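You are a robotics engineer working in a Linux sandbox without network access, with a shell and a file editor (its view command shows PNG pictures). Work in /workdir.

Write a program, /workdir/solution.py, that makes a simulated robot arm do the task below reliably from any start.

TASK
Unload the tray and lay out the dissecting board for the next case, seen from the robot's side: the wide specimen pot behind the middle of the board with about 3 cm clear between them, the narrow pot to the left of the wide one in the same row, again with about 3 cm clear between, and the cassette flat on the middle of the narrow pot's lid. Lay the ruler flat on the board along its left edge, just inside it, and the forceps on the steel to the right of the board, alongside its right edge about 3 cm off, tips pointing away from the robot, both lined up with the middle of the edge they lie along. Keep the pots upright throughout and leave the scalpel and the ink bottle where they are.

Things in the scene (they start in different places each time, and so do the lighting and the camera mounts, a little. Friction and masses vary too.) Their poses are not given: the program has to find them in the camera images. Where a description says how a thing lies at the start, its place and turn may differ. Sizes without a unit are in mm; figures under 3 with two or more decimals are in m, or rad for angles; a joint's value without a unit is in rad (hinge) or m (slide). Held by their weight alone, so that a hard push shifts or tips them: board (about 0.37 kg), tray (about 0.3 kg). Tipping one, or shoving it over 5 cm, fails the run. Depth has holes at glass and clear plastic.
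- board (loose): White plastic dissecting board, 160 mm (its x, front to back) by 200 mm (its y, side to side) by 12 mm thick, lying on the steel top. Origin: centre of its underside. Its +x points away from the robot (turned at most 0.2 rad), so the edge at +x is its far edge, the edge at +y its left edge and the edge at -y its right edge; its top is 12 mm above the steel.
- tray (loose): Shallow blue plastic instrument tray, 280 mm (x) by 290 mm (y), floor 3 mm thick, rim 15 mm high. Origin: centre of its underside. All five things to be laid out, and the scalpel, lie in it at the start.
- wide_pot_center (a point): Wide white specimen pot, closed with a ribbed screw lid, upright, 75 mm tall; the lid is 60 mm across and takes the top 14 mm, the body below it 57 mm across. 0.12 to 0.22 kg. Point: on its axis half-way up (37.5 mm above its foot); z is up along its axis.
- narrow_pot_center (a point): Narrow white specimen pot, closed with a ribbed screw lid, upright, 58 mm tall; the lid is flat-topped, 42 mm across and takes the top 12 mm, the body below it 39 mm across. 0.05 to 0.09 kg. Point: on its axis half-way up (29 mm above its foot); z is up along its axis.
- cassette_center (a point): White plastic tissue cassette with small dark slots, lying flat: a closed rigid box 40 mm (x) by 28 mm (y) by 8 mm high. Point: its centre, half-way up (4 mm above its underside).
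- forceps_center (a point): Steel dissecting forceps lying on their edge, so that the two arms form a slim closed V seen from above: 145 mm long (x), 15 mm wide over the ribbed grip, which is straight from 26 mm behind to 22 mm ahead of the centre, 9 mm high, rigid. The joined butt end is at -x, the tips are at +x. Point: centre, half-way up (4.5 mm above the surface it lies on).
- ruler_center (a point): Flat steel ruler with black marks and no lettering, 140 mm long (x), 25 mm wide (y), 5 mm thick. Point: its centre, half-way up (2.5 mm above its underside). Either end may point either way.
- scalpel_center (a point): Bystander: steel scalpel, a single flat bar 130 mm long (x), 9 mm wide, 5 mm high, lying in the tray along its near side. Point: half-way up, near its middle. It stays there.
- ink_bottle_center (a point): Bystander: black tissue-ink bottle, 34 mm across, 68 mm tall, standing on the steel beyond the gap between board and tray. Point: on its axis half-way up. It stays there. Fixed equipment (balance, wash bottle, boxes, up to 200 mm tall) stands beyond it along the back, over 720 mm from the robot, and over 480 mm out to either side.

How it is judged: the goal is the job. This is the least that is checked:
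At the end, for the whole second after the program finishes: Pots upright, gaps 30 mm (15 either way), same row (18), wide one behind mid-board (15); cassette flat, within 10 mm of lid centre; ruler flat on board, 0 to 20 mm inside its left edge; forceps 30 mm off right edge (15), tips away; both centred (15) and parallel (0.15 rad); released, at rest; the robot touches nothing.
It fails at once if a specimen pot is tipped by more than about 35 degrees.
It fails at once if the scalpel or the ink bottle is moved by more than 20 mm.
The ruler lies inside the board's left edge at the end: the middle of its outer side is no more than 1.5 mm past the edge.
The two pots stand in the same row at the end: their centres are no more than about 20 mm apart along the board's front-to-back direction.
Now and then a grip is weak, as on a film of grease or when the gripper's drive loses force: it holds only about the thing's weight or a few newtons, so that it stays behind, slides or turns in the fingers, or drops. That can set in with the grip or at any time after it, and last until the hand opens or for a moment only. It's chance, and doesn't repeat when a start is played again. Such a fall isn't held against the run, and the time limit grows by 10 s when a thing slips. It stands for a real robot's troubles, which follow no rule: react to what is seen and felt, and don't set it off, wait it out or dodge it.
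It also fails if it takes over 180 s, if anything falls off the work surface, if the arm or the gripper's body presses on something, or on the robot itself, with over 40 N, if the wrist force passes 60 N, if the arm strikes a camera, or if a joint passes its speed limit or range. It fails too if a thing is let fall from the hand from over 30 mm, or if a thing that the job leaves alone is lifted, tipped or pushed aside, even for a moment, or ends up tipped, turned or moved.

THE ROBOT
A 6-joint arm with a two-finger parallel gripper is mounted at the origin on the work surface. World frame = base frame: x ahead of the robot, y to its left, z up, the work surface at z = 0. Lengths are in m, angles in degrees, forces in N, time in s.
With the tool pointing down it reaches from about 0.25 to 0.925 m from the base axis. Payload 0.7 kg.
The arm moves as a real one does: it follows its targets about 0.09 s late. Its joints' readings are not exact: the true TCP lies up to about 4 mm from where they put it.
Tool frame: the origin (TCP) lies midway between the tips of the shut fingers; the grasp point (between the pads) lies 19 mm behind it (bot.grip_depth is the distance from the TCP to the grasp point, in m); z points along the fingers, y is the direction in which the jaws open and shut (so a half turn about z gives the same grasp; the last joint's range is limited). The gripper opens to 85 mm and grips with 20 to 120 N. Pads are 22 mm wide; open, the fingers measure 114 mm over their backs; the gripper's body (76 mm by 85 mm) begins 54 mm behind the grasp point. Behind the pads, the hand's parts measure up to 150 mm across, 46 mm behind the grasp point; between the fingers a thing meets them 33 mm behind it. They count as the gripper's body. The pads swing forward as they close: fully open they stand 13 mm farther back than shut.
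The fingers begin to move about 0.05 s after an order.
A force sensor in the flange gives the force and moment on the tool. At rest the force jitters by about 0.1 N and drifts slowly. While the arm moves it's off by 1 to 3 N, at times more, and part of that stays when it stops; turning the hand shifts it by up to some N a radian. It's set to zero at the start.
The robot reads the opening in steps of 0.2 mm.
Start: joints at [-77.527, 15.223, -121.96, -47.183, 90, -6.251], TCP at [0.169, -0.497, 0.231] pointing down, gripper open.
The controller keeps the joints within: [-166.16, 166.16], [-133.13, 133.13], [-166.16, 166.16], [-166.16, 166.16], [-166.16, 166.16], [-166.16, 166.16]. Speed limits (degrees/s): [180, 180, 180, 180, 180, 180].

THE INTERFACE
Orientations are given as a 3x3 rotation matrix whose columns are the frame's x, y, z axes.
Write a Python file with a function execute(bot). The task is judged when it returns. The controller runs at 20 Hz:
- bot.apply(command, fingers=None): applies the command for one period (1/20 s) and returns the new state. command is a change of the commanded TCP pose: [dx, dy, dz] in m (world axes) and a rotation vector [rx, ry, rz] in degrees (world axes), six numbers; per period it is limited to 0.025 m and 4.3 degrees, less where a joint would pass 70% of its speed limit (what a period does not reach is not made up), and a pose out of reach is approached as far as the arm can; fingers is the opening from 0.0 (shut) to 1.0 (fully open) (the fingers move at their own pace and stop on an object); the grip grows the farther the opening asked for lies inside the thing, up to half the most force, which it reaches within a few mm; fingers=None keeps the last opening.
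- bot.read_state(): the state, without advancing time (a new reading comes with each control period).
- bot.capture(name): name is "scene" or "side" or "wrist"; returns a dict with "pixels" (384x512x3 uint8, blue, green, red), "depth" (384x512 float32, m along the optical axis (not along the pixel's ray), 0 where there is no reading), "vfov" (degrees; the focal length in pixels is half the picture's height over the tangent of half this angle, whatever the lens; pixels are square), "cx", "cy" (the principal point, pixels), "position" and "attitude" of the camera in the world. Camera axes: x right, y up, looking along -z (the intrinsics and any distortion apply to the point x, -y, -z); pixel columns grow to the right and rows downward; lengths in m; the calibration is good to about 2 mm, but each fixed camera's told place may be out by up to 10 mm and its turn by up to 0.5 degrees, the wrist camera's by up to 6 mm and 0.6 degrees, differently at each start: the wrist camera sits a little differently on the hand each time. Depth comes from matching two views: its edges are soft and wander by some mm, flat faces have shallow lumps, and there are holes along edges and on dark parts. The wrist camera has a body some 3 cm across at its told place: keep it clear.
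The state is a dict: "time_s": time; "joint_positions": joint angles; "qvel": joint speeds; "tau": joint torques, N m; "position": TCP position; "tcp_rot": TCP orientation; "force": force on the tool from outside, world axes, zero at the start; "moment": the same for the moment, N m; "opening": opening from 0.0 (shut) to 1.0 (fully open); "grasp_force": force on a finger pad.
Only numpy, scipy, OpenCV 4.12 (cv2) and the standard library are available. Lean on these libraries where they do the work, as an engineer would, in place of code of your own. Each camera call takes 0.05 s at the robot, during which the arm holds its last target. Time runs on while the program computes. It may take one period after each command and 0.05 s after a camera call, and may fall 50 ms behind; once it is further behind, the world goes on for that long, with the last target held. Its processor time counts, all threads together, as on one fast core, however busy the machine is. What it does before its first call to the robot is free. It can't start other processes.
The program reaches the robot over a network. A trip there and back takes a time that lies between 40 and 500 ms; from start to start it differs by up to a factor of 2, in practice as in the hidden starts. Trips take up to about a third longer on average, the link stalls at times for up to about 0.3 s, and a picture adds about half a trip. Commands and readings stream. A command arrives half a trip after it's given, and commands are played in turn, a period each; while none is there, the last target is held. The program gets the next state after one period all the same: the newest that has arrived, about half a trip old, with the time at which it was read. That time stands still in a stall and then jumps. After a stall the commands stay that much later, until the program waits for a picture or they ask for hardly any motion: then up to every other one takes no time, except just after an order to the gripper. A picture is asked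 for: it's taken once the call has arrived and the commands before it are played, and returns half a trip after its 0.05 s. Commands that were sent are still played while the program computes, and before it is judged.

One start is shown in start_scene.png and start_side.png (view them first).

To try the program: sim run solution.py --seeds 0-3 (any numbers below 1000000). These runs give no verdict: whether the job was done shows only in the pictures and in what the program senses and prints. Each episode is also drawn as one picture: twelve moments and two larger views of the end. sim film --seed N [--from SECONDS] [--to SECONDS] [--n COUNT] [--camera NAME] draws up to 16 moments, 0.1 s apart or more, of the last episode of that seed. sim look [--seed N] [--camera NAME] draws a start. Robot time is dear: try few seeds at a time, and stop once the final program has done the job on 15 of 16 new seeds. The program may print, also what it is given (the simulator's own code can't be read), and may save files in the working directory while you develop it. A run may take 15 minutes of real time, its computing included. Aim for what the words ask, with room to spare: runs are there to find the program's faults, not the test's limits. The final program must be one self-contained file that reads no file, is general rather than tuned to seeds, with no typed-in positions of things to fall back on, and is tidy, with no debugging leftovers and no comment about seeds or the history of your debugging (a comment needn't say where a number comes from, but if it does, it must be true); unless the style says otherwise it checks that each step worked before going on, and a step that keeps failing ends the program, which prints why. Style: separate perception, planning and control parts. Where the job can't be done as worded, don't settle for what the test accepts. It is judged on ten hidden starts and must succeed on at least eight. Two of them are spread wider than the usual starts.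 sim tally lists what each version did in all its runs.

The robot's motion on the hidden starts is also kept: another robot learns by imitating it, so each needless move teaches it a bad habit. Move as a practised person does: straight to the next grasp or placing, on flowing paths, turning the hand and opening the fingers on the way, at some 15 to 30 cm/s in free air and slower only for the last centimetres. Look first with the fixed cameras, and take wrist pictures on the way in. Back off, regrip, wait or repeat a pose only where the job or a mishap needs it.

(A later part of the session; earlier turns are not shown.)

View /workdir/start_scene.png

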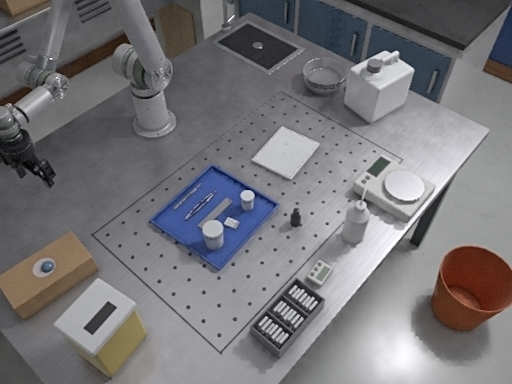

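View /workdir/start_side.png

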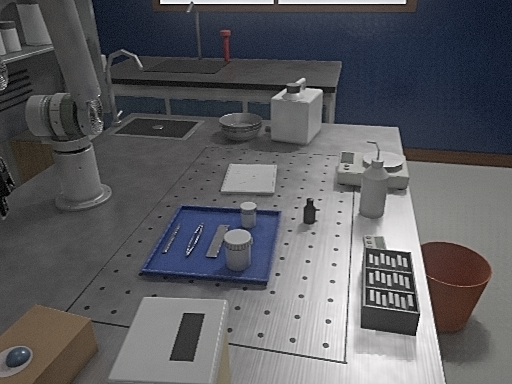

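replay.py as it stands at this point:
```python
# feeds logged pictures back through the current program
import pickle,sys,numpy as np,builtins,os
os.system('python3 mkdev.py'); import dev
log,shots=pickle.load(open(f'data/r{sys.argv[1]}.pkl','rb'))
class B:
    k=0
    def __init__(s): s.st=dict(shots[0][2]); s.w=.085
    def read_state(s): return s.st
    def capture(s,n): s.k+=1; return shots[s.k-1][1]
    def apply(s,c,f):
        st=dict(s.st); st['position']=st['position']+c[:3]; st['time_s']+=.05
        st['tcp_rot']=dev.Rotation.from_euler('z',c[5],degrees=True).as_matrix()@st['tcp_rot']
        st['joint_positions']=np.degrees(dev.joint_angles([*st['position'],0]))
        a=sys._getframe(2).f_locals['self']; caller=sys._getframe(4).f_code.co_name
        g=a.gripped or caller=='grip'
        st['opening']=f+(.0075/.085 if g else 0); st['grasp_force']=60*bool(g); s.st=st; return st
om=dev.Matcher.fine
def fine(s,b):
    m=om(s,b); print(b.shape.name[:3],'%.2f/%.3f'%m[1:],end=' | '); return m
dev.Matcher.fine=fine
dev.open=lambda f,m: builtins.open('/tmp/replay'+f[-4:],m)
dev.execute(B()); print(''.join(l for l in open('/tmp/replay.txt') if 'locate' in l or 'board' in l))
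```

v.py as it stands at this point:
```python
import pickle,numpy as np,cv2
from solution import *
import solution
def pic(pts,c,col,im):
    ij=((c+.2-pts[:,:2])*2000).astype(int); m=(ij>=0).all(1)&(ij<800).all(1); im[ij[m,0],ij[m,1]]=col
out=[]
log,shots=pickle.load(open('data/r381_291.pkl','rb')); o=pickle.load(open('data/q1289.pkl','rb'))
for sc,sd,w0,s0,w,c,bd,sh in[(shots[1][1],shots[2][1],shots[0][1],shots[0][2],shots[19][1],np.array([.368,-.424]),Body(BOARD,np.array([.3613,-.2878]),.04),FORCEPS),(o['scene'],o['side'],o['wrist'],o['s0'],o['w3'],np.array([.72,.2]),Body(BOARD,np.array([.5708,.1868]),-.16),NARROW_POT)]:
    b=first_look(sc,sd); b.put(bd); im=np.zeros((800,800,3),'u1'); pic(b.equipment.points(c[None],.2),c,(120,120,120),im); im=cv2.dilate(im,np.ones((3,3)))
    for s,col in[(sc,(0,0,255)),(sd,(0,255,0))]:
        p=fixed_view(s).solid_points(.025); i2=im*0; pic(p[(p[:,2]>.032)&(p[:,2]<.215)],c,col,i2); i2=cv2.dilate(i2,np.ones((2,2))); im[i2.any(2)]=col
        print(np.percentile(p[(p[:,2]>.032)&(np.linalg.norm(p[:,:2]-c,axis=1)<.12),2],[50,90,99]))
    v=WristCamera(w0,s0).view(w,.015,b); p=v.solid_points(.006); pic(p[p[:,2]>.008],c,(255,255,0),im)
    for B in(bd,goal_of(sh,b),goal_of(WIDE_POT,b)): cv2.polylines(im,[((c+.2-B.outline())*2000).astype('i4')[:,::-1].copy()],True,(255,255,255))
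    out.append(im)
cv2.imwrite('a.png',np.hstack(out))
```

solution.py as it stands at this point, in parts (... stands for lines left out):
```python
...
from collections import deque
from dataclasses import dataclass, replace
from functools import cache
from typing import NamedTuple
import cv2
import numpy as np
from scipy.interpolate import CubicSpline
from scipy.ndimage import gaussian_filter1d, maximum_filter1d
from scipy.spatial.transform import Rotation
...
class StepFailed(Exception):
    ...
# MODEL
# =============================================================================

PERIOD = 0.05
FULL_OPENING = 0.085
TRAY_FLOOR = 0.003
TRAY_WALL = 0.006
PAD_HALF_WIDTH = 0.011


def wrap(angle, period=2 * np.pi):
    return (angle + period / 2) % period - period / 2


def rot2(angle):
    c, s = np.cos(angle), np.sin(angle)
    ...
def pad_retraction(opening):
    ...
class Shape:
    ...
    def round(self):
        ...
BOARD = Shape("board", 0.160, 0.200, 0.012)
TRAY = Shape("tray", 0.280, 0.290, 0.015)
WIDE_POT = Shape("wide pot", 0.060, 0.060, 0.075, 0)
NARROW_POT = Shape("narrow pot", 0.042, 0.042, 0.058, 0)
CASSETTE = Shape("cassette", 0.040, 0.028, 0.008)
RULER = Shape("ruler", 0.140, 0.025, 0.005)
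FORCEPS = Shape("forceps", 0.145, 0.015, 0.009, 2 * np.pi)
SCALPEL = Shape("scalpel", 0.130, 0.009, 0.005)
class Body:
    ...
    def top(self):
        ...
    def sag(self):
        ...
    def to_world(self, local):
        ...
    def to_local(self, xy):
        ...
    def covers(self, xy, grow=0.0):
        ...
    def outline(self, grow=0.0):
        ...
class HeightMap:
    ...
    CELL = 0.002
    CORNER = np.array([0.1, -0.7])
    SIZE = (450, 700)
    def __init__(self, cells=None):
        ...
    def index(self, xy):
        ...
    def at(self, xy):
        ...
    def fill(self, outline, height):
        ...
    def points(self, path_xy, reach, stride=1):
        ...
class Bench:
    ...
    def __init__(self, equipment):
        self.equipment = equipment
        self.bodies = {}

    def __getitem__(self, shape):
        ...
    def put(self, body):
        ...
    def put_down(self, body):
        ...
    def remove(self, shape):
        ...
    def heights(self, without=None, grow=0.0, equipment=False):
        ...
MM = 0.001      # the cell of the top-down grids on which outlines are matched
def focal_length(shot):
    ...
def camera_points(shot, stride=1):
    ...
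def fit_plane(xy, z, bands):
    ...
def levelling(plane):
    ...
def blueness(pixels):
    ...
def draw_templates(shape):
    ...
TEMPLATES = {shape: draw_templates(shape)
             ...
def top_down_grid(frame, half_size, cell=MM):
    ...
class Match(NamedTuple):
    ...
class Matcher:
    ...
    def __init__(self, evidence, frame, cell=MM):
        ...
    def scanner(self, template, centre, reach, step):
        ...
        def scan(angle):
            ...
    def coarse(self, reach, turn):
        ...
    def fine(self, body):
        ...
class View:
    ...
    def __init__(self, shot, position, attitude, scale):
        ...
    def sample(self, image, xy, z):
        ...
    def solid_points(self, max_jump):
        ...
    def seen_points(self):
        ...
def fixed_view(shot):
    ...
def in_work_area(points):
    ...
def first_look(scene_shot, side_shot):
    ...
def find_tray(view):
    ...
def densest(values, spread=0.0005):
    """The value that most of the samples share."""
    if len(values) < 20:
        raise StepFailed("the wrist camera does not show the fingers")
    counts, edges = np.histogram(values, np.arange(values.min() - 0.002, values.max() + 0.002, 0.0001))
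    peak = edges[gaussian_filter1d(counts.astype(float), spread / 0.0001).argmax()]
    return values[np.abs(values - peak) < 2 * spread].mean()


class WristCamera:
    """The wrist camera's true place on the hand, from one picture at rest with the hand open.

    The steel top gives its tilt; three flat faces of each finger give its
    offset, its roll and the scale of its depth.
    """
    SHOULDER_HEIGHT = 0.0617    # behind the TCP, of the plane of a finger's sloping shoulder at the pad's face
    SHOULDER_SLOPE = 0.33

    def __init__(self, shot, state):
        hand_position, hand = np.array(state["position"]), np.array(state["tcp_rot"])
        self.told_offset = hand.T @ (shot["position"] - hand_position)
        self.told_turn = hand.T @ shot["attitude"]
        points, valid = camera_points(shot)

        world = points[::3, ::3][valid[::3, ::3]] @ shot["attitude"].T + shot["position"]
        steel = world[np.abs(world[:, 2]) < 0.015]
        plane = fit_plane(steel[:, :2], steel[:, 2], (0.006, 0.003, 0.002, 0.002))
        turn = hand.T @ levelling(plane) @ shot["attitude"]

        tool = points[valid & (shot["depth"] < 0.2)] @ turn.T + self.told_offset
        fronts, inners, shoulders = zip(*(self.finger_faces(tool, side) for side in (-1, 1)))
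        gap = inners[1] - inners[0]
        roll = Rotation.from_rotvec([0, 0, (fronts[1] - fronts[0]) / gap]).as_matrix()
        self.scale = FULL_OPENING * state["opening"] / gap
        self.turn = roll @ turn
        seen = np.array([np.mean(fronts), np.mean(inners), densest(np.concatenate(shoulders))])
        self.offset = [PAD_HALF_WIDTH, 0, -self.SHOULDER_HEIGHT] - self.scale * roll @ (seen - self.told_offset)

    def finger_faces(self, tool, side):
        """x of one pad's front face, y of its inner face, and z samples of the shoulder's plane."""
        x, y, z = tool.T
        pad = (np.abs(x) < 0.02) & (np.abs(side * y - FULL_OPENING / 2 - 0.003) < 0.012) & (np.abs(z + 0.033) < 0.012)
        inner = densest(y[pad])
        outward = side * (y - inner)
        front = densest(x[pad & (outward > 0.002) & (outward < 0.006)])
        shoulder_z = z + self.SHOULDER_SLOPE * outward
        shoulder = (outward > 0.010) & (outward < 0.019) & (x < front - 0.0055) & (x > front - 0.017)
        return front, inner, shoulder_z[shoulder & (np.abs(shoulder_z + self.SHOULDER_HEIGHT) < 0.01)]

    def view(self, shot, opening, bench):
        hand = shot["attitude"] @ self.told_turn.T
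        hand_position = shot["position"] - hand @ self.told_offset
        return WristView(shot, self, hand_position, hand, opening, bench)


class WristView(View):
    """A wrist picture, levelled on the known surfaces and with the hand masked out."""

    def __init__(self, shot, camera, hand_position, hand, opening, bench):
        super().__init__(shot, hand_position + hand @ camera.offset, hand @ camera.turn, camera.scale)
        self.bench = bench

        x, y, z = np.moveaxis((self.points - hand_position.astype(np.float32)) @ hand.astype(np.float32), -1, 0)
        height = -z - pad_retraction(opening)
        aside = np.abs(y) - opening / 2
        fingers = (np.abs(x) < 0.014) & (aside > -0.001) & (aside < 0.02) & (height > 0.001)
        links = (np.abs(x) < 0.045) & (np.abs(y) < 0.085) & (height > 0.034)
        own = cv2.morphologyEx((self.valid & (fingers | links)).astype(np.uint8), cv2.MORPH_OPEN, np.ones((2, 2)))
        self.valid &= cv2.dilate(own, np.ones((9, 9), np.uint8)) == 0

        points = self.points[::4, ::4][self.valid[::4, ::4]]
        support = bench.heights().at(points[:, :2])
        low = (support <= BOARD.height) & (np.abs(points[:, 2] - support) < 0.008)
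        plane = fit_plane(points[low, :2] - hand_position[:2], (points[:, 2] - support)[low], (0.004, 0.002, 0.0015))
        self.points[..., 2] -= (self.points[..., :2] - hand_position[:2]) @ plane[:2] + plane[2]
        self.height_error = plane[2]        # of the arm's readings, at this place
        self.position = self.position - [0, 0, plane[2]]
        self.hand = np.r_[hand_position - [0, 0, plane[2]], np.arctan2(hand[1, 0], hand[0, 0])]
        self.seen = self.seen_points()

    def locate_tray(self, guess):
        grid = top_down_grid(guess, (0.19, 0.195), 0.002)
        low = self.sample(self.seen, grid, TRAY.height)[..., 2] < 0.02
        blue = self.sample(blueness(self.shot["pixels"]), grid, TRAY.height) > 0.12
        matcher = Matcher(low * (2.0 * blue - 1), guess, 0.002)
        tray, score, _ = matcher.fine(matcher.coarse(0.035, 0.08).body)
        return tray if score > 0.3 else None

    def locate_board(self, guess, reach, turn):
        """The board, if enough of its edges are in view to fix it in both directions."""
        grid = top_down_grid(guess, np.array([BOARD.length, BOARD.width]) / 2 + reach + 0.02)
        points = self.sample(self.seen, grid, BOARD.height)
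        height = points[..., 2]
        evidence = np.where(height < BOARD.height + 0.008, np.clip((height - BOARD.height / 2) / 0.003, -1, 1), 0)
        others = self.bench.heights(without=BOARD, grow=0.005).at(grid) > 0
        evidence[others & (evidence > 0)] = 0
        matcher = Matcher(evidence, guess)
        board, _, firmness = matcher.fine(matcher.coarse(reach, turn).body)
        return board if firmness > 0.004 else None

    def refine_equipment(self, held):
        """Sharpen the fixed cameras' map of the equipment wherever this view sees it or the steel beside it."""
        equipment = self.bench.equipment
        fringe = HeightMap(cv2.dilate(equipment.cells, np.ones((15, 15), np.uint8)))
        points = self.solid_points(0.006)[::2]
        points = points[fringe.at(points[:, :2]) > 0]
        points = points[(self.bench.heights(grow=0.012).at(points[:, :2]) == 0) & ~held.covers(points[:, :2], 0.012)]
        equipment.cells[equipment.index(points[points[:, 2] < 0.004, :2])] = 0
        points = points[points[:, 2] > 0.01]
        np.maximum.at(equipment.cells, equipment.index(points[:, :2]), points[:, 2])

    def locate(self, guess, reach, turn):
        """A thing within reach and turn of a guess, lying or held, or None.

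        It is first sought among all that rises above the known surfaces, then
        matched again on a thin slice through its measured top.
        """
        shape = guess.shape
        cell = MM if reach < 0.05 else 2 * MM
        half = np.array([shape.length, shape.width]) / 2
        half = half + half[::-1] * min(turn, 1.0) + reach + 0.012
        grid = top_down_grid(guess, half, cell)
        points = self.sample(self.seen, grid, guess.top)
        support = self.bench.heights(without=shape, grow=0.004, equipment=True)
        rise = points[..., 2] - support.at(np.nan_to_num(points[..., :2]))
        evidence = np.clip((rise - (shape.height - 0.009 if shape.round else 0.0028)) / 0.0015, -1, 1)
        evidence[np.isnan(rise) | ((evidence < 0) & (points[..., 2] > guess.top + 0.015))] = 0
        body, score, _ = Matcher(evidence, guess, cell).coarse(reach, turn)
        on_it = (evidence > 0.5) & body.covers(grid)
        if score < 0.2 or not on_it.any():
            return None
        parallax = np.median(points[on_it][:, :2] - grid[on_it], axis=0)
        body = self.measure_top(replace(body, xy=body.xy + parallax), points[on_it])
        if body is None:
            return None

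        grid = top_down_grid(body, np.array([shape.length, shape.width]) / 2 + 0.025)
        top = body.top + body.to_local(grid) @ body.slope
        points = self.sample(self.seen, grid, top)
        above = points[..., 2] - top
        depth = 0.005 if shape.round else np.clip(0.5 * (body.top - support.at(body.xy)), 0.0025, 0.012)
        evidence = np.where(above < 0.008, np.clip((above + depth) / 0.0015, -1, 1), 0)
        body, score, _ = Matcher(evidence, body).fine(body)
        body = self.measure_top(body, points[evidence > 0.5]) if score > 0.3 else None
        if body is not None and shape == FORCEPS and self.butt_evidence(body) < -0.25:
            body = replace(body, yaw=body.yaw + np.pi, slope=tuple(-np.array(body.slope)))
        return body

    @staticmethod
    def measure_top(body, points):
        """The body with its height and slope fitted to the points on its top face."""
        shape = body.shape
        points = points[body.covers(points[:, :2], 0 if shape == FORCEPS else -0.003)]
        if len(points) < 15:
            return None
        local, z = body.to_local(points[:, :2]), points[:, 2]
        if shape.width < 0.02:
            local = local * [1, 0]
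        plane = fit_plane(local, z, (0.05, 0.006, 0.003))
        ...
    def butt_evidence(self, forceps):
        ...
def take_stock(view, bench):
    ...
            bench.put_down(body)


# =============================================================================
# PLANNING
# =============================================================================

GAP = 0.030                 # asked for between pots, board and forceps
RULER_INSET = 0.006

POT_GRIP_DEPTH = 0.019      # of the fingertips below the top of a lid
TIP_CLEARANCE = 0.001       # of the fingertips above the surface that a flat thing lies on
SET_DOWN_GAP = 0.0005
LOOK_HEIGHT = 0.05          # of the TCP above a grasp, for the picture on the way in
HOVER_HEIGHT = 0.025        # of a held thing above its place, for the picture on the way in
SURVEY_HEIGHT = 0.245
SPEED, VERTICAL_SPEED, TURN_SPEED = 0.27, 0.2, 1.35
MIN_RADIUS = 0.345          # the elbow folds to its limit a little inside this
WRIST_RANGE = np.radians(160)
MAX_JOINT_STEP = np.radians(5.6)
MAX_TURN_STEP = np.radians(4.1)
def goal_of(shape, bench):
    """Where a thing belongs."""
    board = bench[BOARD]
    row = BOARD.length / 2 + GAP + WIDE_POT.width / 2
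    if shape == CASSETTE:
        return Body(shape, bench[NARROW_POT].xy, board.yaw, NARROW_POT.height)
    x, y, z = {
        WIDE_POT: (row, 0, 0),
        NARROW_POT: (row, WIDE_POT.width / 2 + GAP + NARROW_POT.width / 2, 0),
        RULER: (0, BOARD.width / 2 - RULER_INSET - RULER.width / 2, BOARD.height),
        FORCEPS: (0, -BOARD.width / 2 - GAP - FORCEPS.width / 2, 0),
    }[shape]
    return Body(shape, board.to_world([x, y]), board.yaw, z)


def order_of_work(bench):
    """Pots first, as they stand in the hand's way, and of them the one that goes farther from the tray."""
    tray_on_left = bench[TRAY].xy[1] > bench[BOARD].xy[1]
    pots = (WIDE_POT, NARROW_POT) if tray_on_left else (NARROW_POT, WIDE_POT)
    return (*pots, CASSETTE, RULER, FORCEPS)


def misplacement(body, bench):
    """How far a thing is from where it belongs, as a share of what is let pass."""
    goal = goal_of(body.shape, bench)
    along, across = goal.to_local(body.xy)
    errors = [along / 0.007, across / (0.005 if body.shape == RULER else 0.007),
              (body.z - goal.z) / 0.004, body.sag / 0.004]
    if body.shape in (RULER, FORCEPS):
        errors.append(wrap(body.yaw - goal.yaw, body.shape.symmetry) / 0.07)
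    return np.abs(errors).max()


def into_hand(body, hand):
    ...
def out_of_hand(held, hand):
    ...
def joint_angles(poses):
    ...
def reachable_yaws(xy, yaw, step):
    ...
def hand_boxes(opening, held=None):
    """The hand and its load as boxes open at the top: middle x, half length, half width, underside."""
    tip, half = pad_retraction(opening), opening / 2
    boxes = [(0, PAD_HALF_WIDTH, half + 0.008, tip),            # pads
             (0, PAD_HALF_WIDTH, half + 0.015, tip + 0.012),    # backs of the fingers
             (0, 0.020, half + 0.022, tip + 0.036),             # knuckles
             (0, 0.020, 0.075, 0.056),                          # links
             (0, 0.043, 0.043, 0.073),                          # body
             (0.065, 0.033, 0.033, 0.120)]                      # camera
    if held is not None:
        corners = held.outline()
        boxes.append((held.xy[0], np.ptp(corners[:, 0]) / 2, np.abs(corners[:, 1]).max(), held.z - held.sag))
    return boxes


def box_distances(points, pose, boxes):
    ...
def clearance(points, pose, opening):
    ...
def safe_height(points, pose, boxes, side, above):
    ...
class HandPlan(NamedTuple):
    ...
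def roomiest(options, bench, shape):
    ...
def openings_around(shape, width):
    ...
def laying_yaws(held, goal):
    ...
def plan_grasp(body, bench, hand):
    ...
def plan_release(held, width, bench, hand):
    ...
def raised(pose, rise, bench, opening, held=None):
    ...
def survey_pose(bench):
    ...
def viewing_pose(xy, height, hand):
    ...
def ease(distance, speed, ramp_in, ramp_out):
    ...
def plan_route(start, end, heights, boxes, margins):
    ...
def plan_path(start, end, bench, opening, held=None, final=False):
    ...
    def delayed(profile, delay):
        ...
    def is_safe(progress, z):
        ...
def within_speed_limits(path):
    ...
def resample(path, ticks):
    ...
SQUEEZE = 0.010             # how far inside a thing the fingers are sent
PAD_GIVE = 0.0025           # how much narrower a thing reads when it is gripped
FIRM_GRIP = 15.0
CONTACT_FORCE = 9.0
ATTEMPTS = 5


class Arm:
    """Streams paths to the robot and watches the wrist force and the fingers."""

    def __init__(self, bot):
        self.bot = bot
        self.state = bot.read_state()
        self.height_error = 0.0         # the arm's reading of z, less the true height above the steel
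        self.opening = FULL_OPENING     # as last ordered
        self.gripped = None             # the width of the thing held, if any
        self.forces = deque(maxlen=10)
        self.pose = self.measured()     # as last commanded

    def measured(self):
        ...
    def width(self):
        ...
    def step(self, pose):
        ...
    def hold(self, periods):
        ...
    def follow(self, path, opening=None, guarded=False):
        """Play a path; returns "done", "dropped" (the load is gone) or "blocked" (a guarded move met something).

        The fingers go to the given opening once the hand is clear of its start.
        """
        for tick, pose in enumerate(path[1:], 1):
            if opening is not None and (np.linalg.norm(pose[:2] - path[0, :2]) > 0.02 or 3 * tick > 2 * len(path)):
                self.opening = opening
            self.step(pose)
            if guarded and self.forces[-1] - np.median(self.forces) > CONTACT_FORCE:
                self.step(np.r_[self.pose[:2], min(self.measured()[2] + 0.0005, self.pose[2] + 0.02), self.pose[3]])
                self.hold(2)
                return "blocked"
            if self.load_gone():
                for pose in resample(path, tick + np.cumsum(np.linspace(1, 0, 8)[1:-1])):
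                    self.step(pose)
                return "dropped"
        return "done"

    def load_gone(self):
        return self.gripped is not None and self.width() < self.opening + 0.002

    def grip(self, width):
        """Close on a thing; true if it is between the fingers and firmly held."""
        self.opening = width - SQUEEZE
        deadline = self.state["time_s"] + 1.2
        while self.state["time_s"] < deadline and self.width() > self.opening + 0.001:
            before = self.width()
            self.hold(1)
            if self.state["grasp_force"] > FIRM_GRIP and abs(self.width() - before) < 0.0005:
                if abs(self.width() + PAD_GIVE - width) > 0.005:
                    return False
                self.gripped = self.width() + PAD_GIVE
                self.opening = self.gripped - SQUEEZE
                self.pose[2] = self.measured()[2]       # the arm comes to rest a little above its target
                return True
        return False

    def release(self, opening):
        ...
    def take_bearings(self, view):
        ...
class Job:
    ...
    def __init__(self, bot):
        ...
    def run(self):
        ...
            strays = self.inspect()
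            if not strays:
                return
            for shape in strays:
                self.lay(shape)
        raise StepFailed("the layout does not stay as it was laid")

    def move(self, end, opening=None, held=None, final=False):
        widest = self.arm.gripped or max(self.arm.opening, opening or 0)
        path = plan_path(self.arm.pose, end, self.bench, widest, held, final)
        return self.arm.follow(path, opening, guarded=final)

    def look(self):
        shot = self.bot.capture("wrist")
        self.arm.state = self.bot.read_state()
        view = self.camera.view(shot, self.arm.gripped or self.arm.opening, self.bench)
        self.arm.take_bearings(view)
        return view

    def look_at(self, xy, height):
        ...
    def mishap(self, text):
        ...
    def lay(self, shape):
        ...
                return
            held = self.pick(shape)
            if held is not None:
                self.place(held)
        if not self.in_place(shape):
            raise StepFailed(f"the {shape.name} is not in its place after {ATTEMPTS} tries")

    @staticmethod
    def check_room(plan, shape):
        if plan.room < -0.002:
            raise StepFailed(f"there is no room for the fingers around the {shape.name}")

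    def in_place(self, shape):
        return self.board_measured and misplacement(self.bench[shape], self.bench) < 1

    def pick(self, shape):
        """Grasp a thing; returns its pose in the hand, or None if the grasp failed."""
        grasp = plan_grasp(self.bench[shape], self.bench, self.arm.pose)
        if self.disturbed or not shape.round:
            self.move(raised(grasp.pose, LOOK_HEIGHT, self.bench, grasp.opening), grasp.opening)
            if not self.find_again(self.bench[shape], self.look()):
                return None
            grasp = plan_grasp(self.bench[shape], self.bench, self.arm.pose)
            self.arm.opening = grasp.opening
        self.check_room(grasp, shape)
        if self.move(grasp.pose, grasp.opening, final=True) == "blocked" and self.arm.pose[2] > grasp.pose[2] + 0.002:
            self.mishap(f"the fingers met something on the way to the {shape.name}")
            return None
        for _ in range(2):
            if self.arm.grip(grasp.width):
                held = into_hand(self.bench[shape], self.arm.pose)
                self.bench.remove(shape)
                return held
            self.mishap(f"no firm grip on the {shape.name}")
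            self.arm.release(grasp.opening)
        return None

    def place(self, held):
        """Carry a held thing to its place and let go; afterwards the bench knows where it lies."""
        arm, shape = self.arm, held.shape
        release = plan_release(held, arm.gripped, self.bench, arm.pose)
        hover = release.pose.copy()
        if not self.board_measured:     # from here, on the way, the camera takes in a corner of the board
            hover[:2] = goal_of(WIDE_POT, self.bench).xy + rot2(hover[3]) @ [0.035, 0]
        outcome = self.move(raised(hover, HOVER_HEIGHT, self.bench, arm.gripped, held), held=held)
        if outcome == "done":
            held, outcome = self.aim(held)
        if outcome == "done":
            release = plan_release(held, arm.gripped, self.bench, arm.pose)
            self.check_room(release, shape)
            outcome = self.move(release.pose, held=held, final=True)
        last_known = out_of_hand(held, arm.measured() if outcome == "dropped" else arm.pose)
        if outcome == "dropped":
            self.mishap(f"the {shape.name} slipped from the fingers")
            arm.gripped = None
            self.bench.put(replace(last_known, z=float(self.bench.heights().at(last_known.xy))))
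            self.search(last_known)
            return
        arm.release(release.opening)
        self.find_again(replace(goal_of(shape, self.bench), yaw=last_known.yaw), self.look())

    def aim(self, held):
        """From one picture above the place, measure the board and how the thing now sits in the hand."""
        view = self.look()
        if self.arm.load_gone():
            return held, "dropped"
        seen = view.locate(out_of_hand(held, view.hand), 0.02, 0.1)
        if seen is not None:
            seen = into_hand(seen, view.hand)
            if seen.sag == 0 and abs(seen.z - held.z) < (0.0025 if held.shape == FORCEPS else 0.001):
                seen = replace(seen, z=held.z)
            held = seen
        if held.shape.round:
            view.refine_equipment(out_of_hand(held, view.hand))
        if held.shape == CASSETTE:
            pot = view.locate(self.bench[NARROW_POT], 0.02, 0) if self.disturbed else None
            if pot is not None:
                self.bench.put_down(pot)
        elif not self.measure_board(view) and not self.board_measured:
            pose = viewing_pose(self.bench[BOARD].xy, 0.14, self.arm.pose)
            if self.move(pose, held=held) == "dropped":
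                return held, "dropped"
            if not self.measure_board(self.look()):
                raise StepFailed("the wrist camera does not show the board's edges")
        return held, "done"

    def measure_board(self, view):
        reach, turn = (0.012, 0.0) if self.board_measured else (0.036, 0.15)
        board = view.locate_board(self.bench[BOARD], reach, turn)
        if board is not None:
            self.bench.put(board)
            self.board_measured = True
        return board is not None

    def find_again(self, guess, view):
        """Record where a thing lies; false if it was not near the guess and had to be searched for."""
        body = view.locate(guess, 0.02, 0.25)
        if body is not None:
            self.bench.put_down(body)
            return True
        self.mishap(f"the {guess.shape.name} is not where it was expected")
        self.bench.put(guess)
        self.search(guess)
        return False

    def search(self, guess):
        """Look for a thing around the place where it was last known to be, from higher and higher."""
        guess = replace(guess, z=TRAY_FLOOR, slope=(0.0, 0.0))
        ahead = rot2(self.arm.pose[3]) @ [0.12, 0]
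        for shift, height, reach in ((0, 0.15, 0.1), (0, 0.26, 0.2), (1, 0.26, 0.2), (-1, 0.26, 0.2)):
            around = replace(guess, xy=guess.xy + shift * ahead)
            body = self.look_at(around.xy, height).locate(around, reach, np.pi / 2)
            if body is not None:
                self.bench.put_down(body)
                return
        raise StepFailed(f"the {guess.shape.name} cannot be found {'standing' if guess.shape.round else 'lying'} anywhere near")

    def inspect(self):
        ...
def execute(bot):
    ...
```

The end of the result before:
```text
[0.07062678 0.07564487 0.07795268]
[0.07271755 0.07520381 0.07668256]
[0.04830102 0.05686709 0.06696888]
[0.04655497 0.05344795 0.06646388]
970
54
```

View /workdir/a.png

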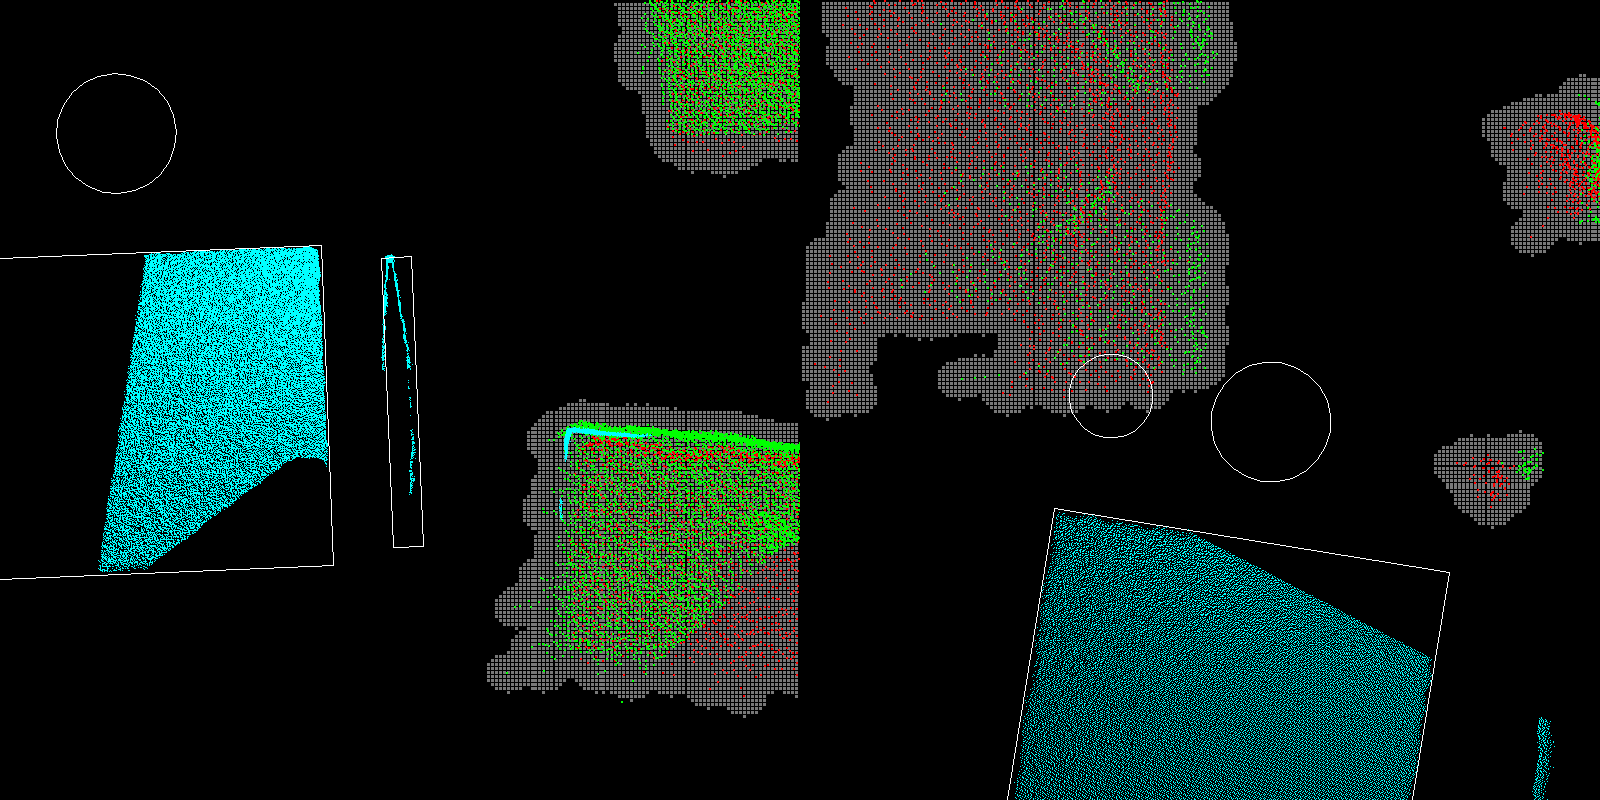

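```bash
cd /workdir; cat > v.py <<'E'
import pickle,numpy as np,cv2
from solution import *
log,shots=pickle.load(open('data/r381_291.pkl','rb')); cam=WristCamera(shots[0][1],shots[0][2]); out=[]
for k in(3,4,11,16,19,13):
    c=shots[k][1]; w=shots[k][2]['opening']*.085; P,ok=camera_points(c)
    jump = cv2.morphologyEx(cv2.medianBlur(c["depth"], 3), cv2.MORPH_GRADIENT, np.ones((3, 3), np.uint8))
    T=(P[ok&(jump<.003)]@(cam.scale*cam.turn.T)+cam.offset)*1000; T=T[(T[:,2]<1)&(T[:,2]>-99)&(abs(T[:,1])<79)]
    im=np.zeros((500,400,3),'u1'); im[((T[:,2]+99)*5).astype(int).clip(0,499),(abs(T[:,1])*5).astype(int)]=255
    for _,_,hy,b in hand_boxes(w)[:5]: cv2.rectangle(im,(0,0),(int(hy*5000),int((99-b*1000)*5)),(0,255,0))
    cv2.putText(im,'%.0f'%(w*1000),(330,480),0,.8,(0,255,255)); out.append(im)
cv2.imwrite('a.png',np.vstack([np.hstack(out[:3]),np.hstack(out[3:])]))
E
python3 v.py
```

View /workdir/a.png

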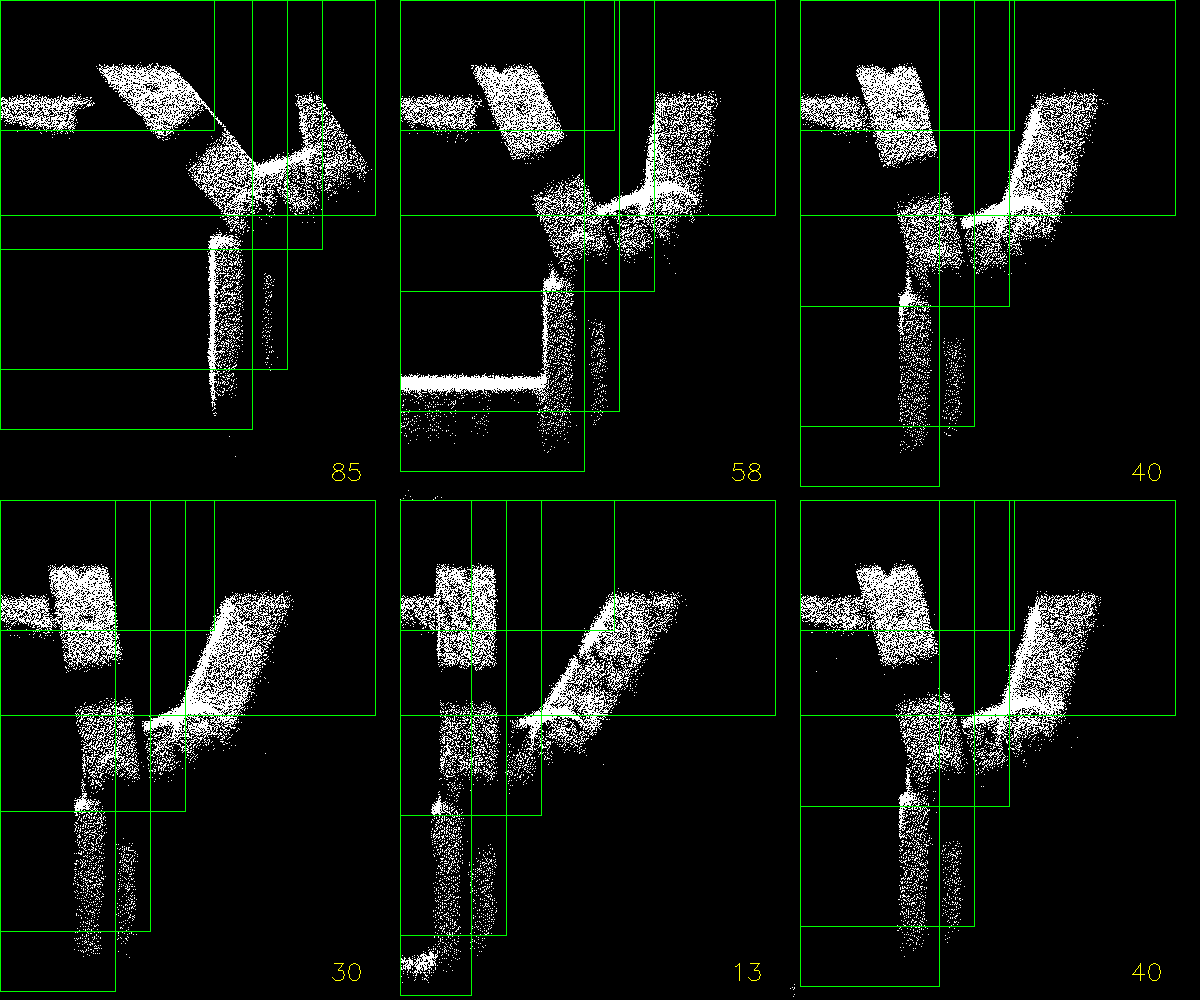

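```bash
cd /workdir; python3 - <<'E'
s=open('solution.py').read()
def rep(a,b):
    global s
    assert s.count(a)==1,(s.count(a),a); s=s.replace(a,b)
rep('''             (0, 0.020, half + 0.022, tip + 0.036),             # knuckles
             (0, 0.020, 0.075, 0.056),                          # links
''','''             (0, 0.020, half + 0.020, tip + 0.039),             # inner knuckles
             (0, 0.015, half + 0.034, tip + 0.043),             # outer knuckles
             (0, 0.020, max(half + 0.034, 0.066), 0.067),       # links
''')
rep('''        equipment.cells[equipment.index(points[points[:, 2] < 0.004, :2])] = 0
''','''        equipment.cells[equipment.index(points[:, :2])] = 0
''')
rep('''        self.bodies = {}
''','''        self.bodies = {}
        self.row_gap = GAP      # between the board and the wide pot
''')
rep("GAP = 0.030                 # asked for between pots, board and forceps\n","")
rep("PAD_HALF_WIDTH = 0.011\n","PAD_HALF_WIDTH = 0.011\nGAP = 0.030     # asked for between pots, board and forceps\n")
rep("row = BOARD.length / 2 + GAP +","row = BOARD.length / 2 + bench.row_gap +")
rep('''def misplacement(body, bench):''','''def crowded_pot_places(bench):
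    """The pots' places that equipment reaches into, or nearly."""
    goals = [goal_of(shape, bench) for shape in (WIDE_POT, NARROW_POT)]
    return [goal.xy for goal in goals if goal.covers(bench.equipment.points(goal.xy[None], 0.04)[:, :2], 0.004).any()]


def fit_row(bench):
    """Draw the row of pots towards the board, by no more than the equipment behind it demands."""
    while crowded_pot_places(bench) and bench.row_gap > 0.7 * GAP:
        bench.row_gap -= 0.002


def misplacement(body, bench):''')
rep('''            if opening is not None and (np.linalg.norm(pose[:2] - path[0, :2]) > 0.02 or 3 * tick > 2 * len(path)):''',
'''            if opening is not None and (np.linalg.norm(pose[:3] - path[0, :3]) > 0.04 or 3 * tick > 2 * len(path)):''')
rep('''        return self.gripped is not None and self.width() < self.opening + 0.002''','''        """Whether the fingers have closed on nothing; notes where the hand was then."""
        if self.gripped is None or self.width() > self.opening + 0.002:
            return False
        self.gripped, self.lost_at = None, self.measured()
        return True''')
rep('''        self.forces = deque''','''        self.lost_at = None             # the hand's pose when it last lost a thing
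        self.forces = deque''')
rep("self.arm.gripped or self.arm.opening, self.bench)","self.arm.gripped or self.arm.width(), self.bench)")
rep('''    def move(self, end, opening=None, held=None, final=False):
        widest = self.arm.gripped or max(self.arm.opening, opening or 0)
        path = plan_path(self.arm.pose, end, self.bench, widest, held, final)
        return self.arm.follow(path, opening, guarded=final)
''','''    def path_to(self, end, opening, held, final):
        widest = self.arm.gripped or max(self.arm.opening, opening or 0)
        return plan_path(self.arm.pose, end, self.bench, widest, held, final)

    def move(self, end, opening=None, held=None):
        return self.arm.follow(self.path_to(end, opening, held, final=False), opening)

    def close_in(self, plan, shape, held=None):
        """The last move onto a grasp or a place, watching the force; it creeps where it may touch something."""
        if plan.room < -0.01:
            raise StepFailed(f"there is no room for the fingers around the {shape.name}")
        opening = plan.opening if held is None else None
        path = self.path_to(plan.pose, opening, held, final=True)
        if plan.room < 0:
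            path = resample(path, np.linspace(0, len(path) - 1, 5 * len(path)))
        return self.arm.follow(path, opening, guarded=True)
''')
rep('''    @staticmethod
    def check_room(plan, shape):
        if plan.room < -0.002:
            raise StepFailed(f"there is no room for the fingers around the {shape.name}")

''','')
rep('''        self.check_room(grasp, shape)
        if self.move(grasp.pose, grasp.opening, final=True) ==''','''        if self.close_in(grasp, shape) ==''')
a=s.index('    def place(self, held):'); b=s.index('    def measure_board(self, view):')
s=s[:a]+'''    def place(self, held):
        """Carry a held thing to its place and let go; afterwards the bench knows where it lies."""
        arm, shape = self.arm, held.shape
        hover = plan_release(held, arm.gripped, self.bench, arm.pose).pose
        if not self.board_measured:     # from here, on the way, the camera takes in a corner of the board
            hover[:2] = goal_of(WIDE_POT, self.bench).xy + rot2(hover[3]) @ [0.035, 0]
        try:
            view = self.carry_and_look(raised(hover, HOVER_HEIGHT, self.bench, arm.gripped, held), held)
            held = self.measure_in_hand(held, view)
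            self.measure_place(held, view)
            release = plan_release(held, arm.gripped, self.bench, arm.pose)
            self.close_in(release, shape, held)
        except LoadLost:
            self.mishap(f"the {shape.name} slipped from the fingers")
            self.search(out_of_hand(held, arm.lost_at))
            return
        arm.release(release.opening)
        self.find_again(replace(goal_of(shape, self.bench), yaw=held.yaw + arm.pose[3]), self.look())

    def carry_and_look(self, pose, held):
        self.move(pose, held=held)
        view = self.look()
        if self.arm.load_gone():
            raise LoadLost
        view.refine_equipment(out_of_hand(held, view.hand))
        return view

    @staticmethod
    def measure_in_hand(held, view):
        """How a thing sits in the hand now; its height stays as gripped unless it is seen to have slid."""
        seen = view.locate(out_of_hand(held, view.hand), 0.02, 0.1)
        if seen is None:
            return held
        seen = into_hand(seen, view.hand)
        slid = seen.sag > 0 or abs(seen.z - held.z) > (0.0025 if held.shape == FORCEPS else 0.0012)
        return seen if slid else replace(seen, z=held.z)

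    def measure_place(self, held, view):
        """Measure what a thing's place depends on, with a further look only where this view leaves doubt."""
        arm, bench, first = self.arm, self.bench, not self.board_measured
        if held.shape == CASSETTE:
            pot = view.locate(bench[NARROW_POT], 0.02, 0) if self.disturbed else None
            if pot is not None:
                bench.put_down(pot)
        elif not self.measure_board(view) and first:
            if not self.measure_board(self.carry_and_look(viewing_pose(bench[BOARD].xy, 0.14, arm.pose), held)):
                raise StepFailed("the wrist camera does not show the board's edges")

        crowded = crowded_pot_places(bench) if first else []
        if not crowded and plan_release(held, arm.gripped, bench, arm.pose).room < 0.002:
            crowded = [goal_of(held.shape, bench).xy]
        if crowded:
            under_camera = np.mean(crowded, axis=0) - rot2(arm.pose[3]) @ [0.05, 0]
            pose = viewing_pose(under_camera, arm.pose[2], arm.pose)
            self.carry_and_look(raised(pose, 0.01, bench, arm.gripped, held), held)
        if first:
            fit_row(bench)
            if bench.row_gap < GAP:
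                print(f"Equipment leaves only {bench.row_gap / MM:.0f} mm between the board and the wide pot.")

'''+s[b:]
rep('''        self.bench.put(guess)
        self.search(guess)''','''        self.search(guess)''')
rep('''        guess = replace(guess, z=TRAY_FLOOR, slope=(0.0, 0.0))
''','''        below = float(self.bench.heights(without=guess.shape).at(guess.xy))
        self.bench.put(replace(guess, z=below, slope=(0.0, 0.0)))       # to be kept clear of meanwhile
        guess = replace(guess, z=TRAY_FLOOR, slope=(0.0, 0.0))
''')
rep('''        """Play a path; returns "done", "dropped" (the load is gone) or "blocked" (a guarded move met something).

        The fingers go to the given opening once the hand is clear of its start.
''','''        """Play a path; false if a guarded move met something and stopped there.

        The fingers go to the given opening once the hand is clear of its start.
        If the load is lost on the way, the hand brakes and LoadLost is raised.
''')
rep('return "blocked"','return False')
rep('''                return "dropped"
        return "done"''','''                raise LoadLost
        return True''')
rep('''if self.close_in(grasp, shape) == "blocked" and''','if not self.close_in(grasp, shape) and')
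rep('''class Arm:''','''class LoadLost(Exception):
    """The thing being carried has left the fingers."""


class Arm:''')
rep('''        return self.arm.follow(self.path_to(end, opening, held, final=False), opening)''','''        self.arm.follow(self.path_to(end, opening, held, final=False), opening)''')
open('solution.py','w').write(s)
E
python3 replay.py 433_-277 | head -2; sim run dev.py --seeds 3-6
```

```text
tra 0.73/0.002 | wid 0.88/0.112 | nar 0.75/0.147 | rul 0.87/0.048 | cas 0.86/0.190 | sca 0.71/0.032 | for 0.62/0.049 | nar 0.84/0.130 | boa 0.26/0.007 | nar 0.91/0.236 | wid 0.87/0.112 | boa 0.40/0.009 | wid 0.92/0.174 | cas 0.91/0.194 | cas 0.73/0.114 | cas 0.87/0.208 | rul 0.92/0.055 | rul 0.70/0.025 | boa 0.37/0.012 | rul 0.79/0.022 | for 0.60/0.053 | for 0.34/0.027 | boa 0.38/0.012 | for 0.43/0.027 | boa 0.75/0.023 | wid 0.82/0.117 | cas 0.84/0.179 | rul 0.86/0.038 | for 0.69/0.050 | OK
narrow pot [0.9 1.2]  z0; wide pot [1.2 2.5]  z0; cassette [-0.5  0.5] -90.0 z-0; ruler [-1.1 -1.4] 0.8 z0; forceps [-0.4 -1.9] 0.8 z0; 433_-277
seed 3: ran (48.0 s, 0.5 s of it while the program computed)
  peaks (forces smoothed over 0.04 s; joint_speed as a share of its limit): {'wrist_N': 10.09, 'joint_speed': 0.25}
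  printed:
    OK
    wide pot [1.  0.1]  z0; narrow pot [0.8 2.4]  z0; cassette [ 0.1 -3. ] 0.7 z-0; ruler [-1.1 -0.9] 0.7 z0; forceps [-0.3 -1. ] 0.0 z0; 381_291
seed 4: ran (10.72 s, 0.26 s of it while the program computed)
  peaks (forces smoothed over 0.04 s; joint_speed as a share of its limit): {'wrist_N': 6.09, 'joint_speed': 0.23}
  printed:
    Equipment leaves only 20 mm between the board and the wide pot.
    Stopped there is no room for the fingers around the narrow pot
    572_-122
seed 5: ran (51.1 s, 0.28 s of it while the program computed)
  peaks (forces smoothed over 0.04 s; joint_speed as a share of its limit): {'wrist_N': 9.13, 'joint_speed': 0.51}
  printed:
    31.3 s: the ruler slipped from the fingers
    OK
    wide pot [-0.2 -3.7]  z0; narrow pot [4.  0.7]  z0; cassette [-2.9 -2.1] -90.0 z-0; ruler [-1.  -1.2] 0.0 z0; forceps [-1.5 -2.1] 0.8 z0; 366_309
seed 6: ran (43.06 s, 0.31 s of it while the program computed)
  peaks (forces smoothed over 0.04 s; joint_speed as a share of its limit): {'wrist_N': 11.27, 'joint_speed': 0.53}
  printed:
    OK
    narrow pot [2.  0.2]  z0; wide pot [1.5 1.9]  z0; cassette [1.5 0.4] -90.0 z-0; ruler [-3.6 -1.4] 0.0 z0; forceps [-1.2 -1. ] 0.0 z0; 470_-224
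seed 3 drawn, picture: /workdir/pics/film_13_3.png
seed 4 drawn, picture: /workdir/pics/film_13_4.png
seed 5 drawn, picture: /workdir/pics/film_13_5.png
seed 6 drawn, picture: /workdir/pics/film_13_6.png
4 run
```

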